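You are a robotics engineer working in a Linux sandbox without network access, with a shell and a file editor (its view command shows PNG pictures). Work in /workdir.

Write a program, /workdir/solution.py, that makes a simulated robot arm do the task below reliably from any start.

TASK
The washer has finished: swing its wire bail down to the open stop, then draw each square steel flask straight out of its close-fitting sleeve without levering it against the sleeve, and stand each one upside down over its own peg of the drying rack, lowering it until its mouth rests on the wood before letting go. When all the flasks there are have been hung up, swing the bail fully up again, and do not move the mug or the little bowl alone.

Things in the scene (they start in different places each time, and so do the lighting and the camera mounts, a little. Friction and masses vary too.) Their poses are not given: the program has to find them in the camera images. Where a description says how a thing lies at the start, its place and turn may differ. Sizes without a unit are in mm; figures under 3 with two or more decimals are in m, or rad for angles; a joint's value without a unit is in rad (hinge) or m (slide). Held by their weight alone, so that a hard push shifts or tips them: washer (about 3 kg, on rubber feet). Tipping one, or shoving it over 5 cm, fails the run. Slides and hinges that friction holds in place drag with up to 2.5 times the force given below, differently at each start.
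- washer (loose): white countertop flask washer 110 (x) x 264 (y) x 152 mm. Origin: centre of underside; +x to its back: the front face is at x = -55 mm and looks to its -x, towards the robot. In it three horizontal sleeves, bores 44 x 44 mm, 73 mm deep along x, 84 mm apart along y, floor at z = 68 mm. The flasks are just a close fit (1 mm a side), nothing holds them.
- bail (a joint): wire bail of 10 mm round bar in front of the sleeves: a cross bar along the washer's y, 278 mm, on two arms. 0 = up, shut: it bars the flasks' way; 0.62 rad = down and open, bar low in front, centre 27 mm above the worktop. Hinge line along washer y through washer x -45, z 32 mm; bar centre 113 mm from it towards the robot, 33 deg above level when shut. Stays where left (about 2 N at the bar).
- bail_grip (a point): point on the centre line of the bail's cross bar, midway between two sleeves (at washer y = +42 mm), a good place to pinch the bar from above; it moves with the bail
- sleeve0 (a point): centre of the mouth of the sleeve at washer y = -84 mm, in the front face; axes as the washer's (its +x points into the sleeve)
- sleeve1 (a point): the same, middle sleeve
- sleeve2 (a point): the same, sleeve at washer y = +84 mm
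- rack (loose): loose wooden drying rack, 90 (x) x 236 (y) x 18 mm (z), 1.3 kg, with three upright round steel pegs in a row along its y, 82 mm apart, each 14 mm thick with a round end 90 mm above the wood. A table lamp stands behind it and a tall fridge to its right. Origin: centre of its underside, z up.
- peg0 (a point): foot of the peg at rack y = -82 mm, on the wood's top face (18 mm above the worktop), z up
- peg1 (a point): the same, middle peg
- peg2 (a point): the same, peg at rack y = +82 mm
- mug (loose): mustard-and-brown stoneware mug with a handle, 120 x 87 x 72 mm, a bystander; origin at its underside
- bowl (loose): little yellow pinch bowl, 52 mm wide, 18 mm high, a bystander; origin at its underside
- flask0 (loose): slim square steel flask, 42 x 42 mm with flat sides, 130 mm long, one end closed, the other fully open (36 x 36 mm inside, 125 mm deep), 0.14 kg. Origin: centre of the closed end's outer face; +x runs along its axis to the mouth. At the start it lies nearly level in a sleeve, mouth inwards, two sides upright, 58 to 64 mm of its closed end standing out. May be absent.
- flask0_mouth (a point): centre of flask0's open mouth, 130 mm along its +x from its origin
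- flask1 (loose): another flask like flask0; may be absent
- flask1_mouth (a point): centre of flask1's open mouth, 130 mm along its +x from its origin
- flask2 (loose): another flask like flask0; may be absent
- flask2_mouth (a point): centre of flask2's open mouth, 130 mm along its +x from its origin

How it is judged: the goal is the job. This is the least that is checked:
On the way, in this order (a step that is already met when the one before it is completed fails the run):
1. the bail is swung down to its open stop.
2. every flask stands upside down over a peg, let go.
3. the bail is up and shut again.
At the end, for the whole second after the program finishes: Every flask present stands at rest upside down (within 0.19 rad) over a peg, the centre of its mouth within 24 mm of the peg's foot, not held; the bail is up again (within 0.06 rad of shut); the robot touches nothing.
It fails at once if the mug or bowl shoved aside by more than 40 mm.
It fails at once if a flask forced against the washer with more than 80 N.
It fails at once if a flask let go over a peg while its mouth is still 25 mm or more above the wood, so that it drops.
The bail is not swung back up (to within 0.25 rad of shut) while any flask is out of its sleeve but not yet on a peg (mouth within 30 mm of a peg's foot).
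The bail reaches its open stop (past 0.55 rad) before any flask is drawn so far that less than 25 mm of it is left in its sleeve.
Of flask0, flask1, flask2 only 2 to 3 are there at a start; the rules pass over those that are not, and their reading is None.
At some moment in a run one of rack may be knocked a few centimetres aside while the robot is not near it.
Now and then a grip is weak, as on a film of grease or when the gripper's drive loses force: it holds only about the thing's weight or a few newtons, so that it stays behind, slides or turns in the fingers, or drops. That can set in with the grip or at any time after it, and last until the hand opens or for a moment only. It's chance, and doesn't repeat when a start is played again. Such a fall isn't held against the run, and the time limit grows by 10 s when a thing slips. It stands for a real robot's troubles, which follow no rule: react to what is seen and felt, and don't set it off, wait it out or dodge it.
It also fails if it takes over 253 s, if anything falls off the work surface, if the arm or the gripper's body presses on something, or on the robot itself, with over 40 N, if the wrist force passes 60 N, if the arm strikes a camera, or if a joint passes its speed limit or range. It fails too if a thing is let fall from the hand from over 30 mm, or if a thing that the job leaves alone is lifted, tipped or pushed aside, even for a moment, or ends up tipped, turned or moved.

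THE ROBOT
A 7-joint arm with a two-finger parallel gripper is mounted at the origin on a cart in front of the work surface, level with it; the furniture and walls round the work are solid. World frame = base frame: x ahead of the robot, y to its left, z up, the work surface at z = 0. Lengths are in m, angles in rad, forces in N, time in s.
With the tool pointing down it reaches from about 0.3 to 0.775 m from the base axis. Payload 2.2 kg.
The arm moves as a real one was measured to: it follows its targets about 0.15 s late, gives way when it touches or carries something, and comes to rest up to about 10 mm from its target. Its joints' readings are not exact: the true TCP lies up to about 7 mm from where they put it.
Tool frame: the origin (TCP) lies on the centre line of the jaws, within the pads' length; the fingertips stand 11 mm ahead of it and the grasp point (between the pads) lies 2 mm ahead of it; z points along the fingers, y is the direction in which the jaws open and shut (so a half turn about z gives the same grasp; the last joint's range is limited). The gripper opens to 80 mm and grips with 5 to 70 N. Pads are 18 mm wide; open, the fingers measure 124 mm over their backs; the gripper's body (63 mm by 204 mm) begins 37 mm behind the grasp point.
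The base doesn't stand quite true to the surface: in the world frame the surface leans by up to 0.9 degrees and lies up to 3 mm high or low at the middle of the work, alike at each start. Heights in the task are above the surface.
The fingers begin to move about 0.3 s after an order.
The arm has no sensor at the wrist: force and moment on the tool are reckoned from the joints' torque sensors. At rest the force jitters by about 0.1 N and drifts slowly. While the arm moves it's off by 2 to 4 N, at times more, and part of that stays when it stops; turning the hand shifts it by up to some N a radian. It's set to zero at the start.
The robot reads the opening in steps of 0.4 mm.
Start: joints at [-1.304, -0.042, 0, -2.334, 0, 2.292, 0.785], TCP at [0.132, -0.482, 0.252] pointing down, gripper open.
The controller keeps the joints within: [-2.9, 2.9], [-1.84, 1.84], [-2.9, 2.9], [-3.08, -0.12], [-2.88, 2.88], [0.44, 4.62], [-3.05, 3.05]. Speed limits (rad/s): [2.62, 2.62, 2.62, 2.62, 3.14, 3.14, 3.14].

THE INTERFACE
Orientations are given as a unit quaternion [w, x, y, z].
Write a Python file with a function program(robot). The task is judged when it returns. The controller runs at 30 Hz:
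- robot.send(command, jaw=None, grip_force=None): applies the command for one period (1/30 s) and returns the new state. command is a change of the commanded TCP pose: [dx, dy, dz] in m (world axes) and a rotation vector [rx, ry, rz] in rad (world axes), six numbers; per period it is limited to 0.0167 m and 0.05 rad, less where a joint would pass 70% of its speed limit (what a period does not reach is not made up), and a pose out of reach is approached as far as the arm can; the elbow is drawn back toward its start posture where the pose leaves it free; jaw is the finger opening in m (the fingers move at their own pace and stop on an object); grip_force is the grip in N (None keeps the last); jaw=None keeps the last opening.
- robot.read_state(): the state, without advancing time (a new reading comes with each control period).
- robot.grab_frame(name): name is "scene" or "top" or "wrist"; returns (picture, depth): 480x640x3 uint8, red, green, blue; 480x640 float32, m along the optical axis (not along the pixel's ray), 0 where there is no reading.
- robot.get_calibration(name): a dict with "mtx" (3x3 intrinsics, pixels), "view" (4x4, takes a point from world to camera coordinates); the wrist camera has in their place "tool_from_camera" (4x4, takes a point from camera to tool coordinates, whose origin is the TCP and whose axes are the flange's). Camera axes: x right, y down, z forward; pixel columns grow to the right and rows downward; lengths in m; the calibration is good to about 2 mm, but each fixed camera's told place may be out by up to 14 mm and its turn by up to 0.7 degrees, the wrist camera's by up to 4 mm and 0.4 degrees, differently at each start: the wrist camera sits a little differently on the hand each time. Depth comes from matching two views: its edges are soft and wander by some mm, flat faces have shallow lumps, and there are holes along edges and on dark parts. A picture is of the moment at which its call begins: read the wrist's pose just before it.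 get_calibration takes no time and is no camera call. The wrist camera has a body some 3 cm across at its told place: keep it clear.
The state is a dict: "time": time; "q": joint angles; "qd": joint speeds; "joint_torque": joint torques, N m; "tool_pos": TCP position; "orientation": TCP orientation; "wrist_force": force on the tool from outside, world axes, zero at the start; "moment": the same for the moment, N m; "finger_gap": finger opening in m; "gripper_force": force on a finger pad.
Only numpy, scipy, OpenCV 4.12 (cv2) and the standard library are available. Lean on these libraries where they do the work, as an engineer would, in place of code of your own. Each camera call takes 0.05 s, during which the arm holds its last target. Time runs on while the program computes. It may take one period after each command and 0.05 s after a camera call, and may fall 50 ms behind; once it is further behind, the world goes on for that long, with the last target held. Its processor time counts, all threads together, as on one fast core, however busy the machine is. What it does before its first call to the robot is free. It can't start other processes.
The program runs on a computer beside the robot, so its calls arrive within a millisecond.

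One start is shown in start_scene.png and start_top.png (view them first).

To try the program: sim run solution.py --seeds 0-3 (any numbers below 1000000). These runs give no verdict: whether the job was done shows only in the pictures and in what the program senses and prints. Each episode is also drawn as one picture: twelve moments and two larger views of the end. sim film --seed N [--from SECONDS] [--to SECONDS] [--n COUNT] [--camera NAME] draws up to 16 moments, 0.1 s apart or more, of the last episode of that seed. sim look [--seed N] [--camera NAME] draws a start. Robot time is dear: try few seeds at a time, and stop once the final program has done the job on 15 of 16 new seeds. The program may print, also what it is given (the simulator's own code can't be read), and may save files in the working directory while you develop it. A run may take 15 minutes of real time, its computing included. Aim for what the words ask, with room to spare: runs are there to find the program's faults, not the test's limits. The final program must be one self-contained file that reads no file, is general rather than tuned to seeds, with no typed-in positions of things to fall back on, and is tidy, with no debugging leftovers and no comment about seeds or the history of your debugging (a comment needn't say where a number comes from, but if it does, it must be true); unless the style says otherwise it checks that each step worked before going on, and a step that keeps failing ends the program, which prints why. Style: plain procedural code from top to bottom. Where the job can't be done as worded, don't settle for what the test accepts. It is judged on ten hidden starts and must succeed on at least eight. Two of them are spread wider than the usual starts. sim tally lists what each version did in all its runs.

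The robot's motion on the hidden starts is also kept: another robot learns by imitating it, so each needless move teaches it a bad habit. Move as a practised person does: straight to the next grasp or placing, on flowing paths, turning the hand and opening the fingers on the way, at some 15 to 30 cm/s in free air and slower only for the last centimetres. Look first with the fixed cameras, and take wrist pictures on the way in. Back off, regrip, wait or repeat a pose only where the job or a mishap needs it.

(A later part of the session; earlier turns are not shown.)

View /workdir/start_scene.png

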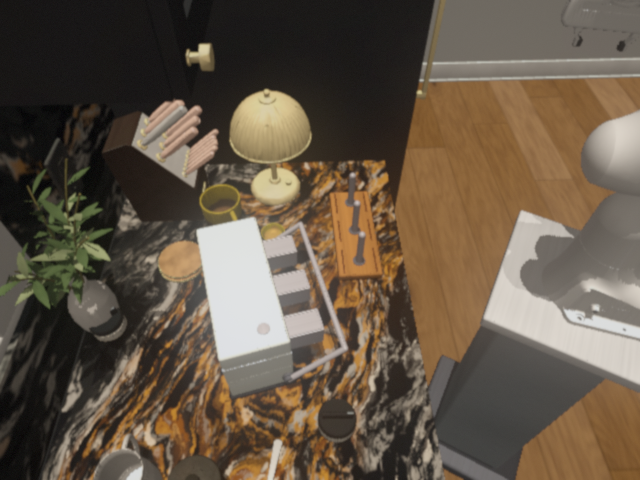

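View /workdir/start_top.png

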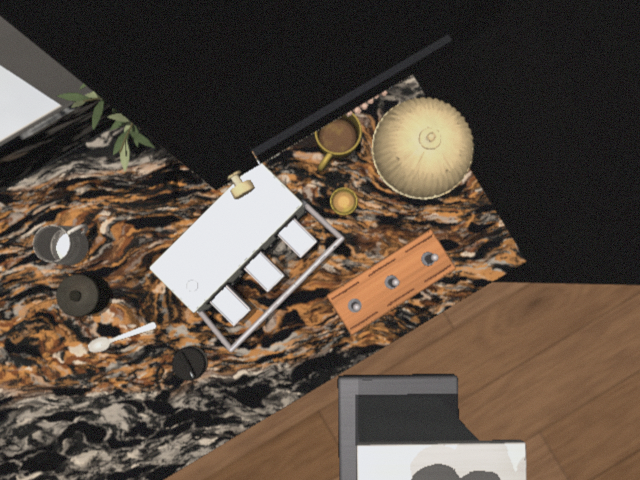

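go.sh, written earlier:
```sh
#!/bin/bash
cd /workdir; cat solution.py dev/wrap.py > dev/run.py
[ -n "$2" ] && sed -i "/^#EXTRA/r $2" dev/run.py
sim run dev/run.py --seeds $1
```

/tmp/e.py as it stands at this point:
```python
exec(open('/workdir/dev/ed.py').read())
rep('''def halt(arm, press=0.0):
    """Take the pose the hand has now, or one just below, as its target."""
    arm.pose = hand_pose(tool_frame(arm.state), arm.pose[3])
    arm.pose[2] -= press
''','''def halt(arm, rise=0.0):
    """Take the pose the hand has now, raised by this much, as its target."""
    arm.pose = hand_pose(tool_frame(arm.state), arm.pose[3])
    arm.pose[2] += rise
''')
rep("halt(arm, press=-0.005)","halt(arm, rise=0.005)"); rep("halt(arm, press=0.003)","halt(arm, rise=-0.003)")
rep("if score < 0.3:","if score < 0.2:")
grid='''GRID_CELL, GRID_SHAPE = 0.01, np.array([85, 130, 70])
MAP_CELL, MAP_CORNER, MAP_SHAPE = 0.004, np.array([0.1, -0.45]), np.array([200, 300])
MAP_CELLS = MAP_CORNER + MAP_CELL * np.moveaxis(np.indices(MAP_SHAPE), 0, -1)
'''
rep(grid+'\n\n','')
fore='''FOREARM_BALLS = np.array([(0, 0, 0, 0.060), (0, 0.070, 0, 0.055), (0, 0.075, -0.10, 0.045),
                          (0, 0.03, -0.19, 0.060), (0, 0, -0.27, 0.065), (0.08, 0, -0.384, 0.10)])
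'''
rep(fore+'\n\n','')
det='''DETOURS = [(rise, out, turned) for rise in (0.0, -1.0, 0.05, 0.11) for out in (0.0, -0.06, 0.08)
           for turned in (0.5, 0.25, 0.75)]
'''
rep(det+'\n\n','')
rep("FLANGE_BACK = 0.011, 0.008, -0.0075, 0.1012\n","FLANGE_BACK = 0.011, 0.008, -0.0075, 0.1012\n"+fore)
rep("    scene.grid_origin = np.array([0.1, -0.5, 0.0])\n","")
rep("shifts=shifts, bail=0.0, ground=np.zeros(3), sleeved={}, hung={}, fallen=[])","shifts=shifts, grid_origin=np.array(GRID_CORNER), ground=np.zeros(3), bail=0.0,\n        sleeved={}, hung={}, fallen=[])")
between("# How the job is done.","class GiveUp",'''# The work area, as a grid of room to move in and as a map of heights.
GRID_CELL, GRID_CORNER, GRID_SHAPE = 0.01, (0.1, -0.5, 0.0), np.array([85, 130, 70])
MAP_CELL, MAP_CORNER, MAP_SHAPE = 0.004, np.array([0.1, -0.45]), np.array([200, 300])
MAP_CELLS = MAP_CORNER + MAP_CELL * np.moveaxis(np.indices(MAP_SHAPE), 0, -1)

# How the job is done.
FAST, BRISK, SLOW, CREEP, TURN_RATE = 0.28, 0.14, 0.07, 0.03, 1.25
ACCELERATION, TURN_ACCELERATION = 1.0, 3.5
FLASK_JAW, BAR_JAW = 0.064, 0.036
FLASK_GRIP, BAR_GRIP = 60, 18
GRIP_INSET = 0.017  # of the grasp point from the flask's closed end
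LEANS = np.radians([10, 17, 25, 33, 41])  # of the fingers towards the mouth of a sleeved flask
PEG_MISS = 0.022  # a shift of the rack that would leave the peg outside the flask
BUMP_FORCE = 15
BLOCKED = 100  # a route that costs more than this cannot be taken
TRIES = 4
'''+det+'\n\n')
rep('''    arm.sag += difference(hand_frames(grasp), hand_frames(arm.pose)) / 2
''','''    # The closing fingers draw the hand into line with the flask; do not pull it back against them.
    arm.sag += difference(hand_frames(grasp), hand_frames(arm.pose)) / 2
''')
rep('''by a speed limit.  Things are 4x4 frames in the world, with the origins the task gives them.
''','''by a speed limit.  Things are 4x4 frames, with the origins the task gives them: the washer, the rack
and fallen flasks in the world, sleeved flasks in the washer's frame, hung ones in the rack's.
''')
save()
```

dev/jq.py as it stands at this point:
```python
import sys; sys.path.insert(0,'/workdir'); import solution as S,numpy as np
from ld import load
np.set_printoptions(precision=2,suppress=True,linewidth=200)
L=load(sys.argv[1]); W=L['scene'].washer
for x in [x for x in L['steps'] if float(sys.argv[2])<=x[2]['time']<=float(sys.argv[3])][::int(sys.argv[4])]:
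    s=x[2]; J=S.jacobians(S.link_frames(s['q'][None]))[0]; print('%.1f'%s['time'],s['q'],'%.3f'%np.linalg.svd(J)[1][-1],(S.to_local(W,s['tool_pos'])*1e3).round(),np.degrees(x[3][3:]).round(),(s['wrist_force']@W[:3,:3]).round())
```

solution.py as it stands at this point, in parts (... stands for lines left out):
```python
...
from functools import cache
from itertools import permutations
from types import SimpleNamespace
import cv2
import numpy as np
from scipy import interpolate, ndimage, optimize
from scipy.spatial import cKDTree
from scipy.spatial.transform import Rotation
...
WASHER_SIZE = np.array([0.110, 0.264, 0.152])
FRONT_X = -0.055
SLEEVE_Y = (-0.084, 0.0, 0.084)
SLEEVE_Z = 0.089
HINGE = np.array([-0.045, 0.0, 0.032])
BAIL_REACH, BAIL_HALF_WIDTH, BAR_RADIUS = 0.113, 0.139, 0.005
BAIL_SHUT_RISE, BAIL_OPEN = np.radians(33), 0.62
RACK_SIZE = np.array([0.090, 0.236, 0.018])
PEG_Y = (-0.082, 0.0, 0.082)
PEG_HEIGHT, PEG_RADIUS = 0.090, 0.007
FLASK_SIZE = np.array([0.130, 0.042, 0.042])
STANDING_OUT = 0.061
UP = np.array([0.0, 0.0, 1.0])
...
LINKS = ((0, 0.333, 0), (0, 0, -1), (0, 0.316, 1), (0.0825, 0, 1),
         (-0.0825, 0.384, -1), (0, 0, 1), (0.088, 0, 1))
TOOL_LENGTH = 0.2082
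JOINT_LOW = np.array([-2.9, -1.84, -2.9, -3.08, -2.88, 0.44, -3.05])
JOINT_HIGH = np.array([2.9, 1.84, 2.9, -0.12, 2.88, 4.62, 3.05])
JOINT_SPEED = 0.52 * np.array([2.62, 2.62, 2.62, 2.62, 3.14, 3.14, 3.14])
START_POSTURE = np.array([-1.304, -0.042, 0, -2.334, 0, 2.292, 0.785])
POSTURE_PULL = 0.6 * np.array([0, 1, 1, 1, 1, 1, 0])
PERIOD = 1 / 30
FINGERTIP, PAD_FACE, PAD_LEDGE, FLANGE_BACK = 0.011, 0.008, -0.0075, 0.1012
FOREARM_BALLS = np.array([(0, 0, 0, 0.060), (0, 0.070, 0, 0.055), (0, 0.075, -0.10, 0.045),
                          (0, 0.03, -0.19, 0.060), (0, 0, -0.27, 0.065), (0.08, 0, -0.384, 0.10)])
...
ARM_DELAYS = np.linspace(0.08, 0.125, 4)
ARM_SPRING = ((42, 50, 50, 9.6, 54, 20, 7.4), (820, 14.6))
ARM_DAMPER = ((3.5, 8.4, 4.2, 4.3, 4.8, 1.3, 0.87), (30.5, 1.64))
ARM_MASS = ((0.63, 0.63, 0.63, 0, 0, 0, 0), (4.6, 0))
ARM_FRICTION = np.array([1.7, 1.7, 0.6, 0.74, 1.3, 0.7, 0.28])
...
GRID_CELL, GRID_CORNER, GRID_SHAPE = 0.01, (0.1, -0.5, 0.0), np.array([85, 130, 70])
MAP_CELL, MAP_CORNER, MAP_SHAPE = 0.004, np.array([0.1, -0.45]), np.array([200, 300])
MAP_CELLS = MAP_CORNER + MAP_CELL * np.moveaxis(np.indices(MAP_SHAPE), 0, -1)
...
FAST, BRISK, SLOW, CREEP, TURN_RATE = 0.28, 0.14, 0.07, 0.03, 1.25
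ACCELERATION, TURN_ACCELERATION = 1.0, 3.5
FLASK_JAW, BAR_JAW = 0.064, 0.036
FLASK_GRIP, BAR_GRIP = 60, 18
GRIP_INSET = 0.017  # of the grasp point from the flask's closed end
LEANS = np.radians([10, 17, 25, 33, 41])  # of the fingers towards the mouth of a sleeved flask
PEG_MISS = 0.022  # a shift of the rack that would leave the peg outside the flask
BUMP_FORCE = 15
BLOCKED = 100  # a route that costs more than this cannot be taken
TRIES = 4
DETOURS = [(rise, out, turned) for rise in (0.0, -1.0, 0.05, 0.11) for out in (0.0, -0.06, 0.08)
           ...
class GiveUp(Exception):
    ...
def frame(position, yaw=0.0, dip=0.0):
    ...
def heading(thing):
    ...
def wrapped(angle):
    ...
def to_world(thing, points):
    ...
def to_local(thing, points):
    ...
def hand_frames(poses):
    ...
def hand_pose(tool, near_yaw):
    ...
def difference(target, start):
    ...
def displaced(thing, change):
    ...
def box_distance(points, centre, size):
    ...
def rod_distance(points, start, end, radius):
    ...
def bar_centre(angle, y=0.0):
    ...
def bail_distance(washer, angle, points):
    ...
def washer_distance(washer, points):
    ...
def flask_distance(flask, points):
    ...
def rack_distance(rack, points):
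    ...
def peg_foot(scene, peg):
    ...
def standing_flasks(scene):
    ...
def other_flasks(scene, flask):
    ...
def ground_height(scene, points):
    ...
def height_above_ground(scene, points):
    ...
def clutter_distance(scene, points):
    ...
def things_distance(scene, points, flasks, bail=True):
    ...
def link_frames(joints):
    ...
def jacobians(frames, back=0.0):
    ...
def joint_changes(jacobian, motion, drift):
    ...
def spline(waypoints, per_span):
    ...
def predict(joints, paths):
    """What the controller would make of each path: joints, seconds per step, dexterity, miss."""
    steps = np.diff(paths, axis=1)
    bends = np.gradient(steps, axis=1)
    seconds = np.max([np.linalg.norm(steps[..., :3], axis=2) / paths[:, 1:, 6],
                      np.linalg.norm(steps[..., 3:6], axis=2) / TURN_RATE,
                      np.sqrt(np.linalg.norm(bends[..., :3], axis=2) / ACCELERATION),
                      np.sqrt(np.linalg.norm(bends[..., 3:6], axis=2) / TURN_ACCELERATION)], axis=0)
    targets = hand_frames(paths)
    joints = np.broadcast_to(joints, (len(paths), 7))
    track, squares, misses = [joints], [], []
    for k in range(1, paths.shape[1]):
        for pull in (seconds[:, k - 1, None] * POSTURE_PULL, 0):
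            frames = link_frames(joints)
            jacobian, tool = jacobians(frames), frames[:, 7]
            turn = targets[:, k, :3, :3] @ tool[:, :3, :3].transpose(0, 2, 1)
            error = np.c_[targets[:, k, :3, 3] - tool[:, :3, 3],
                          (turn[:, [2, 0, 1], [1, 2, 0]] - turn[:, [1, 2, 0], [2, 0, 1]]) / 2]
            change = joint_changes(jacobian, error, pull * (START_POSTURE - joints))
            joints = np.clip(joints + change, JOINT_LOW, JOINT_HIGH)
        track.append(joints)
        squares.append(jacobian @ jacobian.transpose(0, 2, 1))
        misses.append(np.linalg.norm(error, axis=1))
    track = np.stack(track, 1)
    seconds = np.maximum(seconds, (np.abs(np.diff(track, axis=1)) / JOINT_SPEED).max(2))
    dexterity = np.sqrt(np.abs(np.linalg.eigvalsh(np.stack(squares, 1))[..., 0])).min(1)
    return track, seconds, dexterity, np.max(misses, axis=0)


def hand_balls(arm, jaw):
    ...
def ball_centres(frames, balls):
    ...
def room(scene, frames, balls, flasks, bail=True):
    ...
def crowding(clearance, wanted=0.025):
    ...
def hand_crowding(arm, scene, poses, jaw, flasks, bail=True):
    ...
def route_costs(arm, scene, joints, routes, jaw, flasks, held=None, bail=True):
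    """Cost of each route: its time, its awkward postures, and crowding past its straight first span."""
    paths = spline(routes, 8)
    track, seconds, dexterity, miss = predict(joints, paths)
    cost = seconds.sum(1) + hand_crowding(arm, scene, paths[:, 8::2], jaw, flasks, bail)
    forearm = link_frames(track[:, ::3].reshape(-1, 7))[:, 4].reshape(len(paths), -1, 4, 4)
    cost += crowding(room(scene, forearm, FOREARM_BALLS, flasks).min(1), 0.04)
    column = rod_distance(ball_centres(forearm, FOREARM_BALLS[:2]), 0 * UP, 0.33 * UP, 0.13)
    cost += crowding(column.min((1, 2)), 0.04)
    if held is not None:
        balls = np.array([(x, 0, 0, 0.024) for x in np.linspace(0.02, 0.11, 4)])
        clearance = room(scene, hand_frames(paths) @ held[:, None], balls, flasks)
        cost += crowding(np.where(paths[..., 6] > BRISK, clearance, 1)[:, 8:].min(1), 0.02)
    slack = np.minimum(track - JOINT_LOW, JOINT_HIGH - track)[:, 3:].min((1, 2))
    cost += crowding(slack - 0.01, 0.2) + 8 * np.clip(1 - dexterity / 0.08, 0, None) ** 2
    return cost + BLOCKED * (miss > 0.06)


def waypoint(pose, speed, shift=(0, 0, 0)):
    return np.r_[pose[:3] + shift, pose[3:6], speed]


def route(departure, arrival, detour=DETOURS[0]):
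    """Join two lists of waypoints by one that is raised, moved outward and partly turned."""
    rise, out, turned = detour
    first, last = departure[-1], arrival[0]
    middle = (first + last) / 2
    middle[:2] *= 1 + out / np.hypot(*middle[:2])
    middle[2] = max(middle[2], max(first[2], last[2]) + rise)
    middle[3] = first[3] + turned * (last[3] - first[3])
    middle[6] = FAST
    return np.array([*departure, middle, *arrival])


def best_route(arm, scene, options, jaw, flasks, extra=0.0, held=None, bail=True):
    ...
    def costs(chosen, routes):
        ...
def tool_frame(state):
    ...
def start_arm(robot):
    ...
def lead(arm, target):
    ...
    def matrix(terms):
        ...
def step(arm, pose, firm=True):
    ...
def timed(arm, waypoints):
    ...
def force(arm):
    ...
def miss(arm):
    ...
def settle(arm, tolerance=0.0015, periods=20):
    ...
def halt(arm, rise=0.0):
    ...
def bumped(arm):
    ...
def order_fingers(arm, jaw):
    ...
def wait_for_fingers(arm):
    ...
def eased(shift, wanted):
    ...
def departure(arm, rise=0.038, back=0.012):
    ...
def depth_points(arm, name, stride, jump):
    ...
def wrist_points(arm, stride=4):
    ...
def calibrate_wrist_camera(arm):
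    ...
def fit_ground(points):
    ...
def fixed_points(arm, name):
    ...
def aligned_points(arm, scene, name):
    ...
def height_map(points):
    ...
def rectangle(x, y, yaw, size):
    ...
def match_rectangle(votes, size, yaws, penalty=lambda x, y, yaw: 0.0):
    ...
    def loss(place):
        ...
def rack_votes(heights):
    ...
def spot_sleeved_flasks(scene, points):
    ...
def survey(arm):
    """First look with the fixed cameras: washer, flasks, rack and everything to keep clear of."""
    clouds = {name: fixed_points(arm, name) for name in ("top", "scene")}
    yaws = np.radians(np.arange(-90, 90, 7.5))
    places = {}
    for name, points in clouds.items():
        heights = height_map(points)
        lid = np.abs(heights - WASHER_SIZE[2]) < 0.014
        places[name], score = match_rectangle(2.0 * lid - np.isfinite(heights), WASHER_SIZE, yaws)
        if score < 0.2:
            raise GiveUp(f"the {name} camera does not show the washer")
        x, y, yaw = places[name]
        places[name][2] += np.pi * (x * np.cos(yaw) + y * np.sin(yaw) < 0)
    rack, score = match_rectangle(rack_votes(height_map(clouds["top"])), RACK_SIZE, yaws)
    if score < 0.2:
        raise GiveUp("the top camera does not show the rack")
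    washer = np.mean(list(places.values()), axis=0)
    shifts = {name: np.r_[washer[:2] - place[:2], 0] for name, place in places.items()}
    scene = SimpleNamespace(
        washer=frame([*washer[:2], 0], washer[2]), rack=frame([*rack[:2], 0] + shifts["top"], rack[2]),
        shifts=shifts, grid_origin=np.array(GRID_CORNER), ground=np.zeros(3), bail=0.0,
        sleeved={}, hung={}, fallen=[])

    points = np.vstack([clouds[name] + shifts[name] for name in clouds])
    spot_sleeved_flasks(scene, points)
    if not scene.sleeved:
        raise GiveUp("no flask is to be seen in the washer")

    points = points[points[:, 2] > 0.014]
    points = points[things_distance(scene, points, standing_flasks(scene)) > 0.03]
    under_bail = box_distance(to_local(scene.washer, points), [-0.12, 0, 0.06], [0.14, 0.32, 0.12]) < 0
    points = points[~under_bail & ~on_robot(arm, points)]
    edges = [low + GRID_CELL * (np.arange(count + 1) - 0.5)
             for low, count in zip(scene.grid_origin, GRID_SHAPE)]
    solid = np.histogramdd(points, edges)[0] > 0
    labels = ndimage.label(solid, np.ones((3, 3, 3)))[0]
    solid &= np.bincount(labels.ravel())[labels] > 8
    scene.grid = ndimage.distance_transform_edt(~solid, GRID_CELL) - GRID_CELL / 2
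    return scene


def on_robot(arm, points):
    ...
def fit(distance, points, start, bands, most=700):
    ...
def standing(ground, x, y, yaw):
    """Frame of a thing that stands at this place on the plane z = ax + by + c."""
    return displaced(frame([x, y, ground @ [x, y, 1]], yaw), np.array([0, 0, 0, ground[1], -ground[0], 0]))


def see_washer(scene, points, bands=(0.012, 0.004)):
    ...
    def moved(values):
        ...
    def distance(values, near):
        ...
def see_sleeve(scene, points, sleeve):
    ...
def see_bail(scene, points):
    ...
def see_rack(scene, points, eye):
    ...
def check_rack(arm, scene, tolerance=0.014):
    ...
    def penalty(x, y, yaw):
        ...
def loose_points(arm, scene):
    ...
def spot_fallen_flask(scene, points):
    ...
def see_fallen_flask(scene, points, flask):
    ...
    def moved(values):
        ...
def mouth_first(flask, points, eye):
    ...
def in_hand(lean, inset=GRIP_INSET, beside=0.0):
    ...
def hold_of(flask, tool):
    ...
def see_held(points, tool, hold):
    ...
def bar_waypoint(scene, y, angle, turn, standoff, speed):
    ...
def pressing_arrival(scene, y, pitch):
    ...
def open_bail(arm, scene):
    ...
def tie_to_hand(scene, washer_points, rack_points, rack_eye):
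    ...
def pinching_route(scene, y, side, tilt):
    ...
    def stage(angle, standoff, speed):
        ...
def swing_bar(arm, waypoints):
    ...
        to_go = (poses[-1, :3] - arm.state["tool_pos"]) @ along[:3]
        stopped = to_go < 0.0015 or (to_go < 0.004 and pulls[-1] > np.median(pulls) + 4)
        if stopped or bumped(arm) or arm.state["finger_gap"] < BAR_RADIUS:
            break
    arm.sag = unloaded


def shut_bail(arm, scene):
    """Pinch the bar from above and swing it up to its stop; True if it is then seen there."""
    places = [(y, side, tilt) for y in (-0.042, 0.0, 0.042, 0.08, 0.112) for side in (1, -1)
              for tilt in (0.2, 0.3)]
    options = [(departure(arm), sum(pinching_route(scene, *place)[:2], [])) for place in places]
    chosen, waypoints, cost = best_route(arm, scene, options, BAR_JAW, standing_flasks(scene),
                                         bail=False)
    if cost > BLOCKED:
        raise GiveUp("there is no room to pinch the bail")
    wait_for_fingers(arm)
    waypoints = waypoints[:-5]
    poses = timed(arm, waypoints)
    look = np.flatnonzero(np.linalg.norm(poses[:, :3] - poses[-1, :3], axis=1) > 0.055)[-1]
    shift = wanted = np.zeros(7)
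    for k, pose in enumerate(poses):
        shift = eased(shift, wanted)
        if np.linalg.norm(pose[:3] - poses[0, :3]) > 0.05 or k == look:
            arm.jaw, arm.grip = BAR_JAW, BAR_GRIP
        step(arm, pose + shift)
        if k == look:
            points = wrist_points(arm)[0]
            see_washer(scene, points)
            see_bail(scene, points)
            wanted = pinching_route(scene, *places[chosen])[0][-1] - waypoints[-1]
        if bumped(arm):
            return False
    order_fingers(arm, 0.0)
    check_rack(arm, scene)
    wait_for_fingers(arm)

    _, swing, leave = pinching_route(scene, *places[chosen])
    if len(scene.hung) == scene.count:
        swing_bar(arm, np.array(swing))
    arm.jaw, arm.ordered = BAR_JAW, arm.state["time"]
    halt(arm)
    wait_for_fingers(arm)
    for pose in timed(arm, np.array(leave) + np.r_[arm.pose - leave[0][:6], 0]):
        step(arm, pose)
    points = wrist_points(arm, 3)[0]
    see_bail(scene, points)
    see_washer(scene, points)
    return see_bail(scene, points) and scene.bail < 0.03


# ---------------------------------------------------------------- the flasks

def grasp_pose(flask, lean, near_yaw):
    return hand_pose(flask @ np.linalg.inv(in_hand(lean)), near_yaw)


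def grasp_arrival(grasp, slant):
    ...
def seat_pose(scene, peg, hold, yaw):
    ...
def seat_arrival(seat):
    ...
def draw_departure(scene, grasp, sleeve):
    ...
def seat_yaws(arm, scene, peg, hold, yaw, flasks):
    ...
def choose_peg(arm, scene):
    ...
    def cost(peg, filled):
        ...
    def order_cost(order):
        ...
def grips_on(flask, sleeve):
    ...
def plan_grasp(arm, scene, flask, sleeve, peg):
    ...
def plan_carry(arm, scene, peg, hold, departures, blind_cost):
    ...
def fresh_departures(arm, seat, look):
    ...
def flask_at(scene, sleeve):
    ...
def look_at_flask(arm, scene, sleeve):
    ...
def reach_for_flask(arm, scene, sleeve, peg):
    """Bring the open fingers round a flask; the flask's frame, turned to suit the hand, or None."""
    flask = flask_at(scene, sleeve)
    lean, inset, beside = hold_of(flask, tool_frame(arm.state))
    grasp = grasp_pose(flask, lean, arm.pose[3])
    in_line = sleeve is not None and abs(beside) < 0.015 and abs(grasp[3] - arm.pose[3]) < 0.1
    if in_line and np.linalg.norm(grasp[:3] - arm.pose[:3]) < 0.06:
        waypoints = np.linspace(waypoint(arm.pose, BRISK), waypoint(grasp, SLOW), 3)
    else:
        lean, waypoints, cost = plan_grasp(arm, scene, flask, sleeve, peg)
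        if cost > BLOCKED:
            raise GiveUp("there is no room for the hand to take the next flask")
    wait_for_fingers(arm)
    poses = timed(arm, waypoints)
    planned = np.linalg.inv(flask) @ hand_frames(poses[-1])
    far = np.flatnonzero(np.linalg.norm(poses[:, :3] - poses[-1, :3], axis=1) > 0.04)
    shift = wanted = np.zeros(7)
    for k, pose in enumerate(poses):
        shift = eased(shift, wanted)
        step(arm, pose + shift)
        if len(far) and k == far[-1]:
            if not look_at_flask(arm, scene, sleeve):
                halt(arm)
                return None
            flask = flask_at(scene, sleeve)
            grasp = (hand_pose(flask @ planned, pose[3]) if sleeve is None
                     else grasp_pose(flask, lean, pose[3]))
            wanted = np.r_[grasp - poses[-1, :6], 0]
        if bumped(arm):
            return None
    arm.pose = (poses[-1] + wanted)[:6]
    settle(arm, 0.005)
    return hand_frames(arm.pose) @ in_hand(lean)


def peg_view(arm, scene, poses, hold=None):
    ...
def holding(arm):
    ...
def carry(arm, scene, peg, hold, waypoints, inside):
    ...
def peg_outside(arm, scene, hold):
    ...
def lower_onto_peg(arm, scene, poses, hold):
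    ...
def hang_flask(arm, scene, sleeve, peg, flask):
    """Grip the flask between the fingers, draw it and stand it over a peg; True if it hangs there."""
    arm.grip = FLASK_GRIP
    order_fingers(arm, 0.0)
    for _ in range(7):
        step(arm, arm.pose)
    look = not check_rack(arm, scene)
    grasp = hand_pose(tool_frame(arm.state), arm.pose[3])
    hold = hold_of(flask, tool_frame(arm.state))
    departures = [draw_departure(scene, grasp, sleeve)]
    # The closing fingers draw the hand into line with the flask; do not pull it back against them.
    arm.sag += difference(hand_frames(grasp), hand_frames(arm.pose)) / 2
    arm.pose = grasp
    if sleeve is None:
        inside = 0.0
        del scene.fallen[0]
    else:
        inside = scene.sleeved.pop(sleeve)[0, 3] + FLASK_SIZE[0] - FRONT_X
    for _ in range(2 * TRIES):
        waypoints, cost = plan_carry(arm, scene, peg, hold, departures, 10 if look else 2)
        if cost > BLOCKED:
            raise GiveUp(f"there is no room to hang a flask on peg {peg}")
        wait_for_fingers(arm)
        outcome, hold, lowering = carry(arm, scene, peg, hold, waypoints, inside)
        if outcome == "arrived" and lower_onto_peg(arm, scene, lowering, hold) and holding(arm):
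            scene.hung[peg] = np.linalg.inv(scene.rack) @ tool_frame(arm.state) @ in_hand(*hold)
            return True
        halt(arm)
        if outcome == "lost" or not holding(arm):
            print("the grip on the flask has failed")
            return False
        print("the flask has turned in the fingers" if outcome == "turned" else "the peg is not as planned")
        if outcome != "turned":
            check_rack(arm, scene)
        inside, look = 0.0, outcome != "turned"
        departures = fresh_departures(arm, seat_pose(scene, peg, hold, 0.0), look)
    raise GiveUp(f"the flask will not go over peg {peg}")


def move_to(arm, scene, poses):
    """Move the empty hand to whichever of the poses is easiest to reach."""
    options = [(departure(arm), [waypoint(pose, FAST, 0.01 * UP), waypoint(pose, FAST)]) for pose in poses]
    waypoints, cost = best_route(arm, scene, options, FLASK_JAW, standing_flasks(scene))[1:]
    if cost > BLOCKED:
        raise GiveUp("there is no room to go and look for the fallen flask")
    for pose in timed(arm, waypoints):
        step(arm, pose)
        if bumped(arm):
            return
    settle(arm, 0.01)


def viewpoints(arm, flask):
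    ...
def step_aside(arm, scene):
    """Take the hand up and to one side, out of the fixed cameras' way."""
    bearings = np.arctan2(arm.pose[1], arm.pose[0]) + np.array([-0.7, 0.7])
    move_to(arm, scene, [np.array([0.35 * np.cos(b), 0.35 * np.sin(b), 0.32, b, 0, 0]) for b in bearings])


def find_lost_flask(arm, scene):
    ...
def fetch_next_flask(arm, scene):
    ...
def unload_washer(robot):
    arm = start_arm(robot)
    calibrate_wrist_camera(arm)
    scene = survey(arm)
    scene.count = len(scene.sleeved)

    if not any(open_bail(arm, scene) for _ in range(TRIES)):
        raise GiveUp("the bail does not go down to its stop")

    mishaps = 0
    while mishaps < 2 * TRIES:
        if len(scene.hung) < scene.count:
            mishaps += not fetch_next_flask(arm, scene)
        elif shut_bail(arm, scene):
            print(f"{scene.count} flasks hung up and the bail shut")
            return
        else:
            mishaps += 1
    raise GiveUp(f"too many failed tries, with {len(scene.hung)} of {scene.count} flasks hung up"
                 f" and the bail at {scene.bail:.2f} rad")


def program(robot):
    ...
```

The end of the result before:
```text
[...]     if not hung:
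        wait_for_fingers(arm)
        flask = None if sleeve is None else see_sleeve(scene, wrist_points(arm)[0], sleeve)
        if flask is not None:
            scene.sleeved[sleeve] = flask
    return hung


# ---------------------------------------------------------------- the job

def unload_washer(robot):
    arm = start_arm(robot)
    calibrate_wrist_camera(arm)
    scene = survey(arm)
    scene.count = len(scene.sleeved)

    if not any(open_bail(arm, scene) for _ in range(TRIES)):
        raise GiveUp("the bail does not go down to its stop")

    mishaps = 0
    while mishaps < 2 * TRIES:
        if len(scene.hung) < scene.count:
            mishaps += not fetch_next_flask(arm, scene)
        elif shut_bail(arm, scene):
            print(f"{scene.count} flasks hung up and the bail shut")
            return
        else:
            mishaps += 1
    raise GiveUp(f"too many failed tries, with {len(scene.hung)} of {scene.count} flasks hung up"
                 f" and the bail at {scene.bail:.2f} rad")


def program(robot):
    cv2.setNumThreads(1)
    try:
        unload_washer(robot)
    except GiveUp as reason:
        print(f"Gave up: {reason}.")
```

```bash
cd /workdir && cat > /tmp/e.py <<'E'
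exec(open('/workdir/dev/ed.py').read())
rep('''    return displaced(frame([x, y, ground @ [x, y, 1]], yaw), np.array([0, 0, 0, ground[1], -ground[0], 0]))
''','''    tilt = np.array([0, 0, 0, ground[1], -ground[0], 0])
    return displaced(frame([x, y, ground @ [x, y, 1]], yaw), tilt)
''')
rep('''        print("the flask has turned in the fingers" if outcome == "turned" else "the peg is not as planned")
        if outcome != "turned":
            check_rack(arm, scene)
        inside, look = 0.0, outcome != "turned"
''','''        inside, look = 0.0, outcome != "turned"
        if look:
            print("the peg is not as planned")
            check_rack(arm, scene)
        else:
            print("the flask has turned in the fingers")
''')
rep('''waypoint(pose, FAST)]) for pose in poses]
    waypoints, cost''','''waypoint(pose, FAST)])
               for pose in poses]
    waypoints, cost''')
rep('''    move_to(arm, scene, [np.array([0.35 * np.cos(b), 0.35 * np.sin(b), 0.32, b, 0, 0]) for b in bearings])
''','''    move_to(arm, scene, [np.array([0.35 * np.cos(bearing), 0.35 * np.sin(bearing), 0.32, bearing, 0, 0])
                         for bearing in bearings])
''')
rep("track, seconds, dexterity, miss = predict","track, seconds, dexterity, shortfall = predict")
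rep("BLOCKED * (miss > 0.06)","BLOCKED * (shortfall > 0.06)")
rep("joints, seconds per step, dexterity, miss.","joints, seconds per step, dexterity, shortfall.")
rep("def route(departure, arrival, detour","def route(leave, arrival, detour")
rep("first, last = departure[-1], arrival[0]","first, last = leave[-1], arrival[0]")
rep("np.array([*departure, middle, *arrival])","np.array([*leave, middle, *arrival])")
rep("lean, inset, beside = hold_of(flask, tool_frame(arm.state))","lean, _, beside = hold_of(flask, tool_frame(arm.state))")
rep("    scene.count = len(scene.sleeved)\n","")
rep('''    if not scene.sleeved:
        raise GiveUp("no flask''','''    scene.count = len(scene.sleeved)
    if not scene.count:
        raise GiveUp("no flask''')
between("def shut_bail(","# ---------------------------------------------------------------- the flasks",'''def reach_for_bar(arm, scene):
    """Bring the open fingers astride the bar; the (y, side, tilt) of the pinch, or None."""
    places = [(y, side, tilt) for y in (-0.042, 0.0, 0.042, 0.08, 0.112) for side in (1, -1)
              for tilt in (0.2, 0.3)]
    routes = [pinching_route(scene, *place) for place in places]
    options = [(departure(arm), arrival + swing) for arrival, swing, _ in routes]
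    chosen, waypoints, cost = best_route(arm, scene, options, BAR_JAW, standing_flasks(scene),
                                         bail=False)
    if cost > BLOCKED:
        raise GiveUp("there is no room to pinch the bail")
    wait_for_fingers(arm)
    waypoints = waypoints[:-len(routes[chosen][1])]
    poses = timed(arm, waypoints)
    look = np.flatnonzero(np.linalg.norm(poses[:, :3] - poses[-1, :3], axis=1) > 0.055)[-1]
    shift = wanted = np.zeros(7)
    for k, pose in enumerate(poses):
        shift = eased(shift, wanted)
        if np.linalg.norm(pose[:3] - poses[0, :3]) > 0.05 or k == look:
            arm.jaw, arm.grip = BAR_JAW, BAR_GRIP
        step(arm, pose + shift)
        if k == look:
            points = wrist_points(arm)[0]
            see_washer(scene, points)
            see_bail(scene, points)
            wanted = pinching_route(scene, *places[chosen])[0][-1] - waypoints[-1]
        if bumped(arm):
            return None
    return places[chosen]


def shut_bail(arm, scene):
    """Pinch the bar and, if every flask still hangs, swing it up; True if it is then seen shut."""
    place = reach_for_bar(arm, scene)
    if place is None:
        return False
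    order_fingers(arm, 0.0)
    check_rack(arm, scene)
    wait_for_fingers(arm)
    _, swing, leave = pinching_route(scene, *place)
    if len(scene.hung) == scene.count:
        swing_bar(arm, np.array(swing))
    arm.jaw, arm.ordered = BAR_JAW, arm.state["time"]
    halt(arm)
    wait_for_fingers(arm)
    for pose in timed(arm, np.array(leave) + np.r_[arm.pose - leave[0][:6], 0]):
        step(arm, pose)
    points = wrist_points(arm, 3)[0]
    see_bail(scene, points)  # roughly at first: the fit of the washer takes in the bail
    see_washer(scene, points)
    return see_bail(scene, points) and scene.bail < 0.03


''')
save()
E
python3 /tmp/e.py; python3 -c "import solution"; md5sum solution.py; time dev/go.sh 100-107 2>&1 | grep -v drawn
```

```text
05542b67513a3cb9c80ee72105ed623c  solution.py
seed 100: ran (43.38 s, 1.68 s of it while the program computed)
  peaks (forces smoothed over 0.04 s; joint_speed as a share of its limit): {'wrist_N': 15.72, 'joint_speed': 0.59}
  printed:
    3 flasks hung up and the bail shut
    log 49
seed 101: ran (34.6 s, 1.3 s of it while the program computed)
  peaks (forces smoothed over 0.04 s; joint_speed as a share of its limit): {'wrist_N': 13.46, 'joint_speed': 0.62}
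  printed:
    2 flasks hung up and the bail shut
    log 46
seed 102: ran (9.66 s, 0.78 s of it while the program computed)
  peaks (forces smoothed over 0.04 s; joint_speed as a share of its limit): {'wrist_N': 8.38, 'joint_speed': 0.63}
  printed:
    Gave up: there is no room to hang a flask on peg 2.
    log 45
seed 103: ran (46.57 s, 1.67 s of it while the program computed)
  peaks (forces smoothed over 0.04 s; joint_speed as a share of its limit): {'wrist_N': 13.06, 'joint_speed': 0.58}
  printed:
    the peg is not as planned
    the rack has moved by 22 mm
    3 flasks hung up and the bail shut
    log 47
seed 104: ran (41.59 s, 1.72 s of it while the program computed)
  peaks (forces smoothed over 0.04 s; joint_speed as a share of its limit): {'wrist_N': 17.08, 'joint_speed': 0.58}
  printed:
    the rack has moved by 29 mm
    3 flasks hung up and the bail shut
    log 48
seed 105: ran (39.24 s, 1.27 s of it while the program computed)
  peaks (forces smoothed over 0.04 s; joint_speed as a share of its limit): {'wrist_N': 12.98, 'joint_speed': 0.52}
  printed:
    the grip on the flask has failed
    the grip on the flask has failed
    the grip on the flask has failed
    2 flasks hung up and the bail shut
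    log 50
seed 106: ran (43.9 s, 1.37 s of it while the program computed)
  peaks (forces smoothed over 0.04 s; joint_speed as a share of its limit): {'wrist_N': 10.03, 'joint_speed': 0.57}
  printed:
    3 flasks hung up and the bail shut
    log 51
seed 107: ran (42.66 s, 1.62 s of it while the program computed)
  peaks (forces smoothed over 0.04 s; joint_speed as a share of its limit): {'wrist_N': 9.42, 'joint_speed': 0.64}
  printed:
    the rack has moved by 17 mm
    3 flasks hung up and the bail shut
    log 52
8 run

real	5m6.265s
user	0m0.071s
sys	0m0.018s
```

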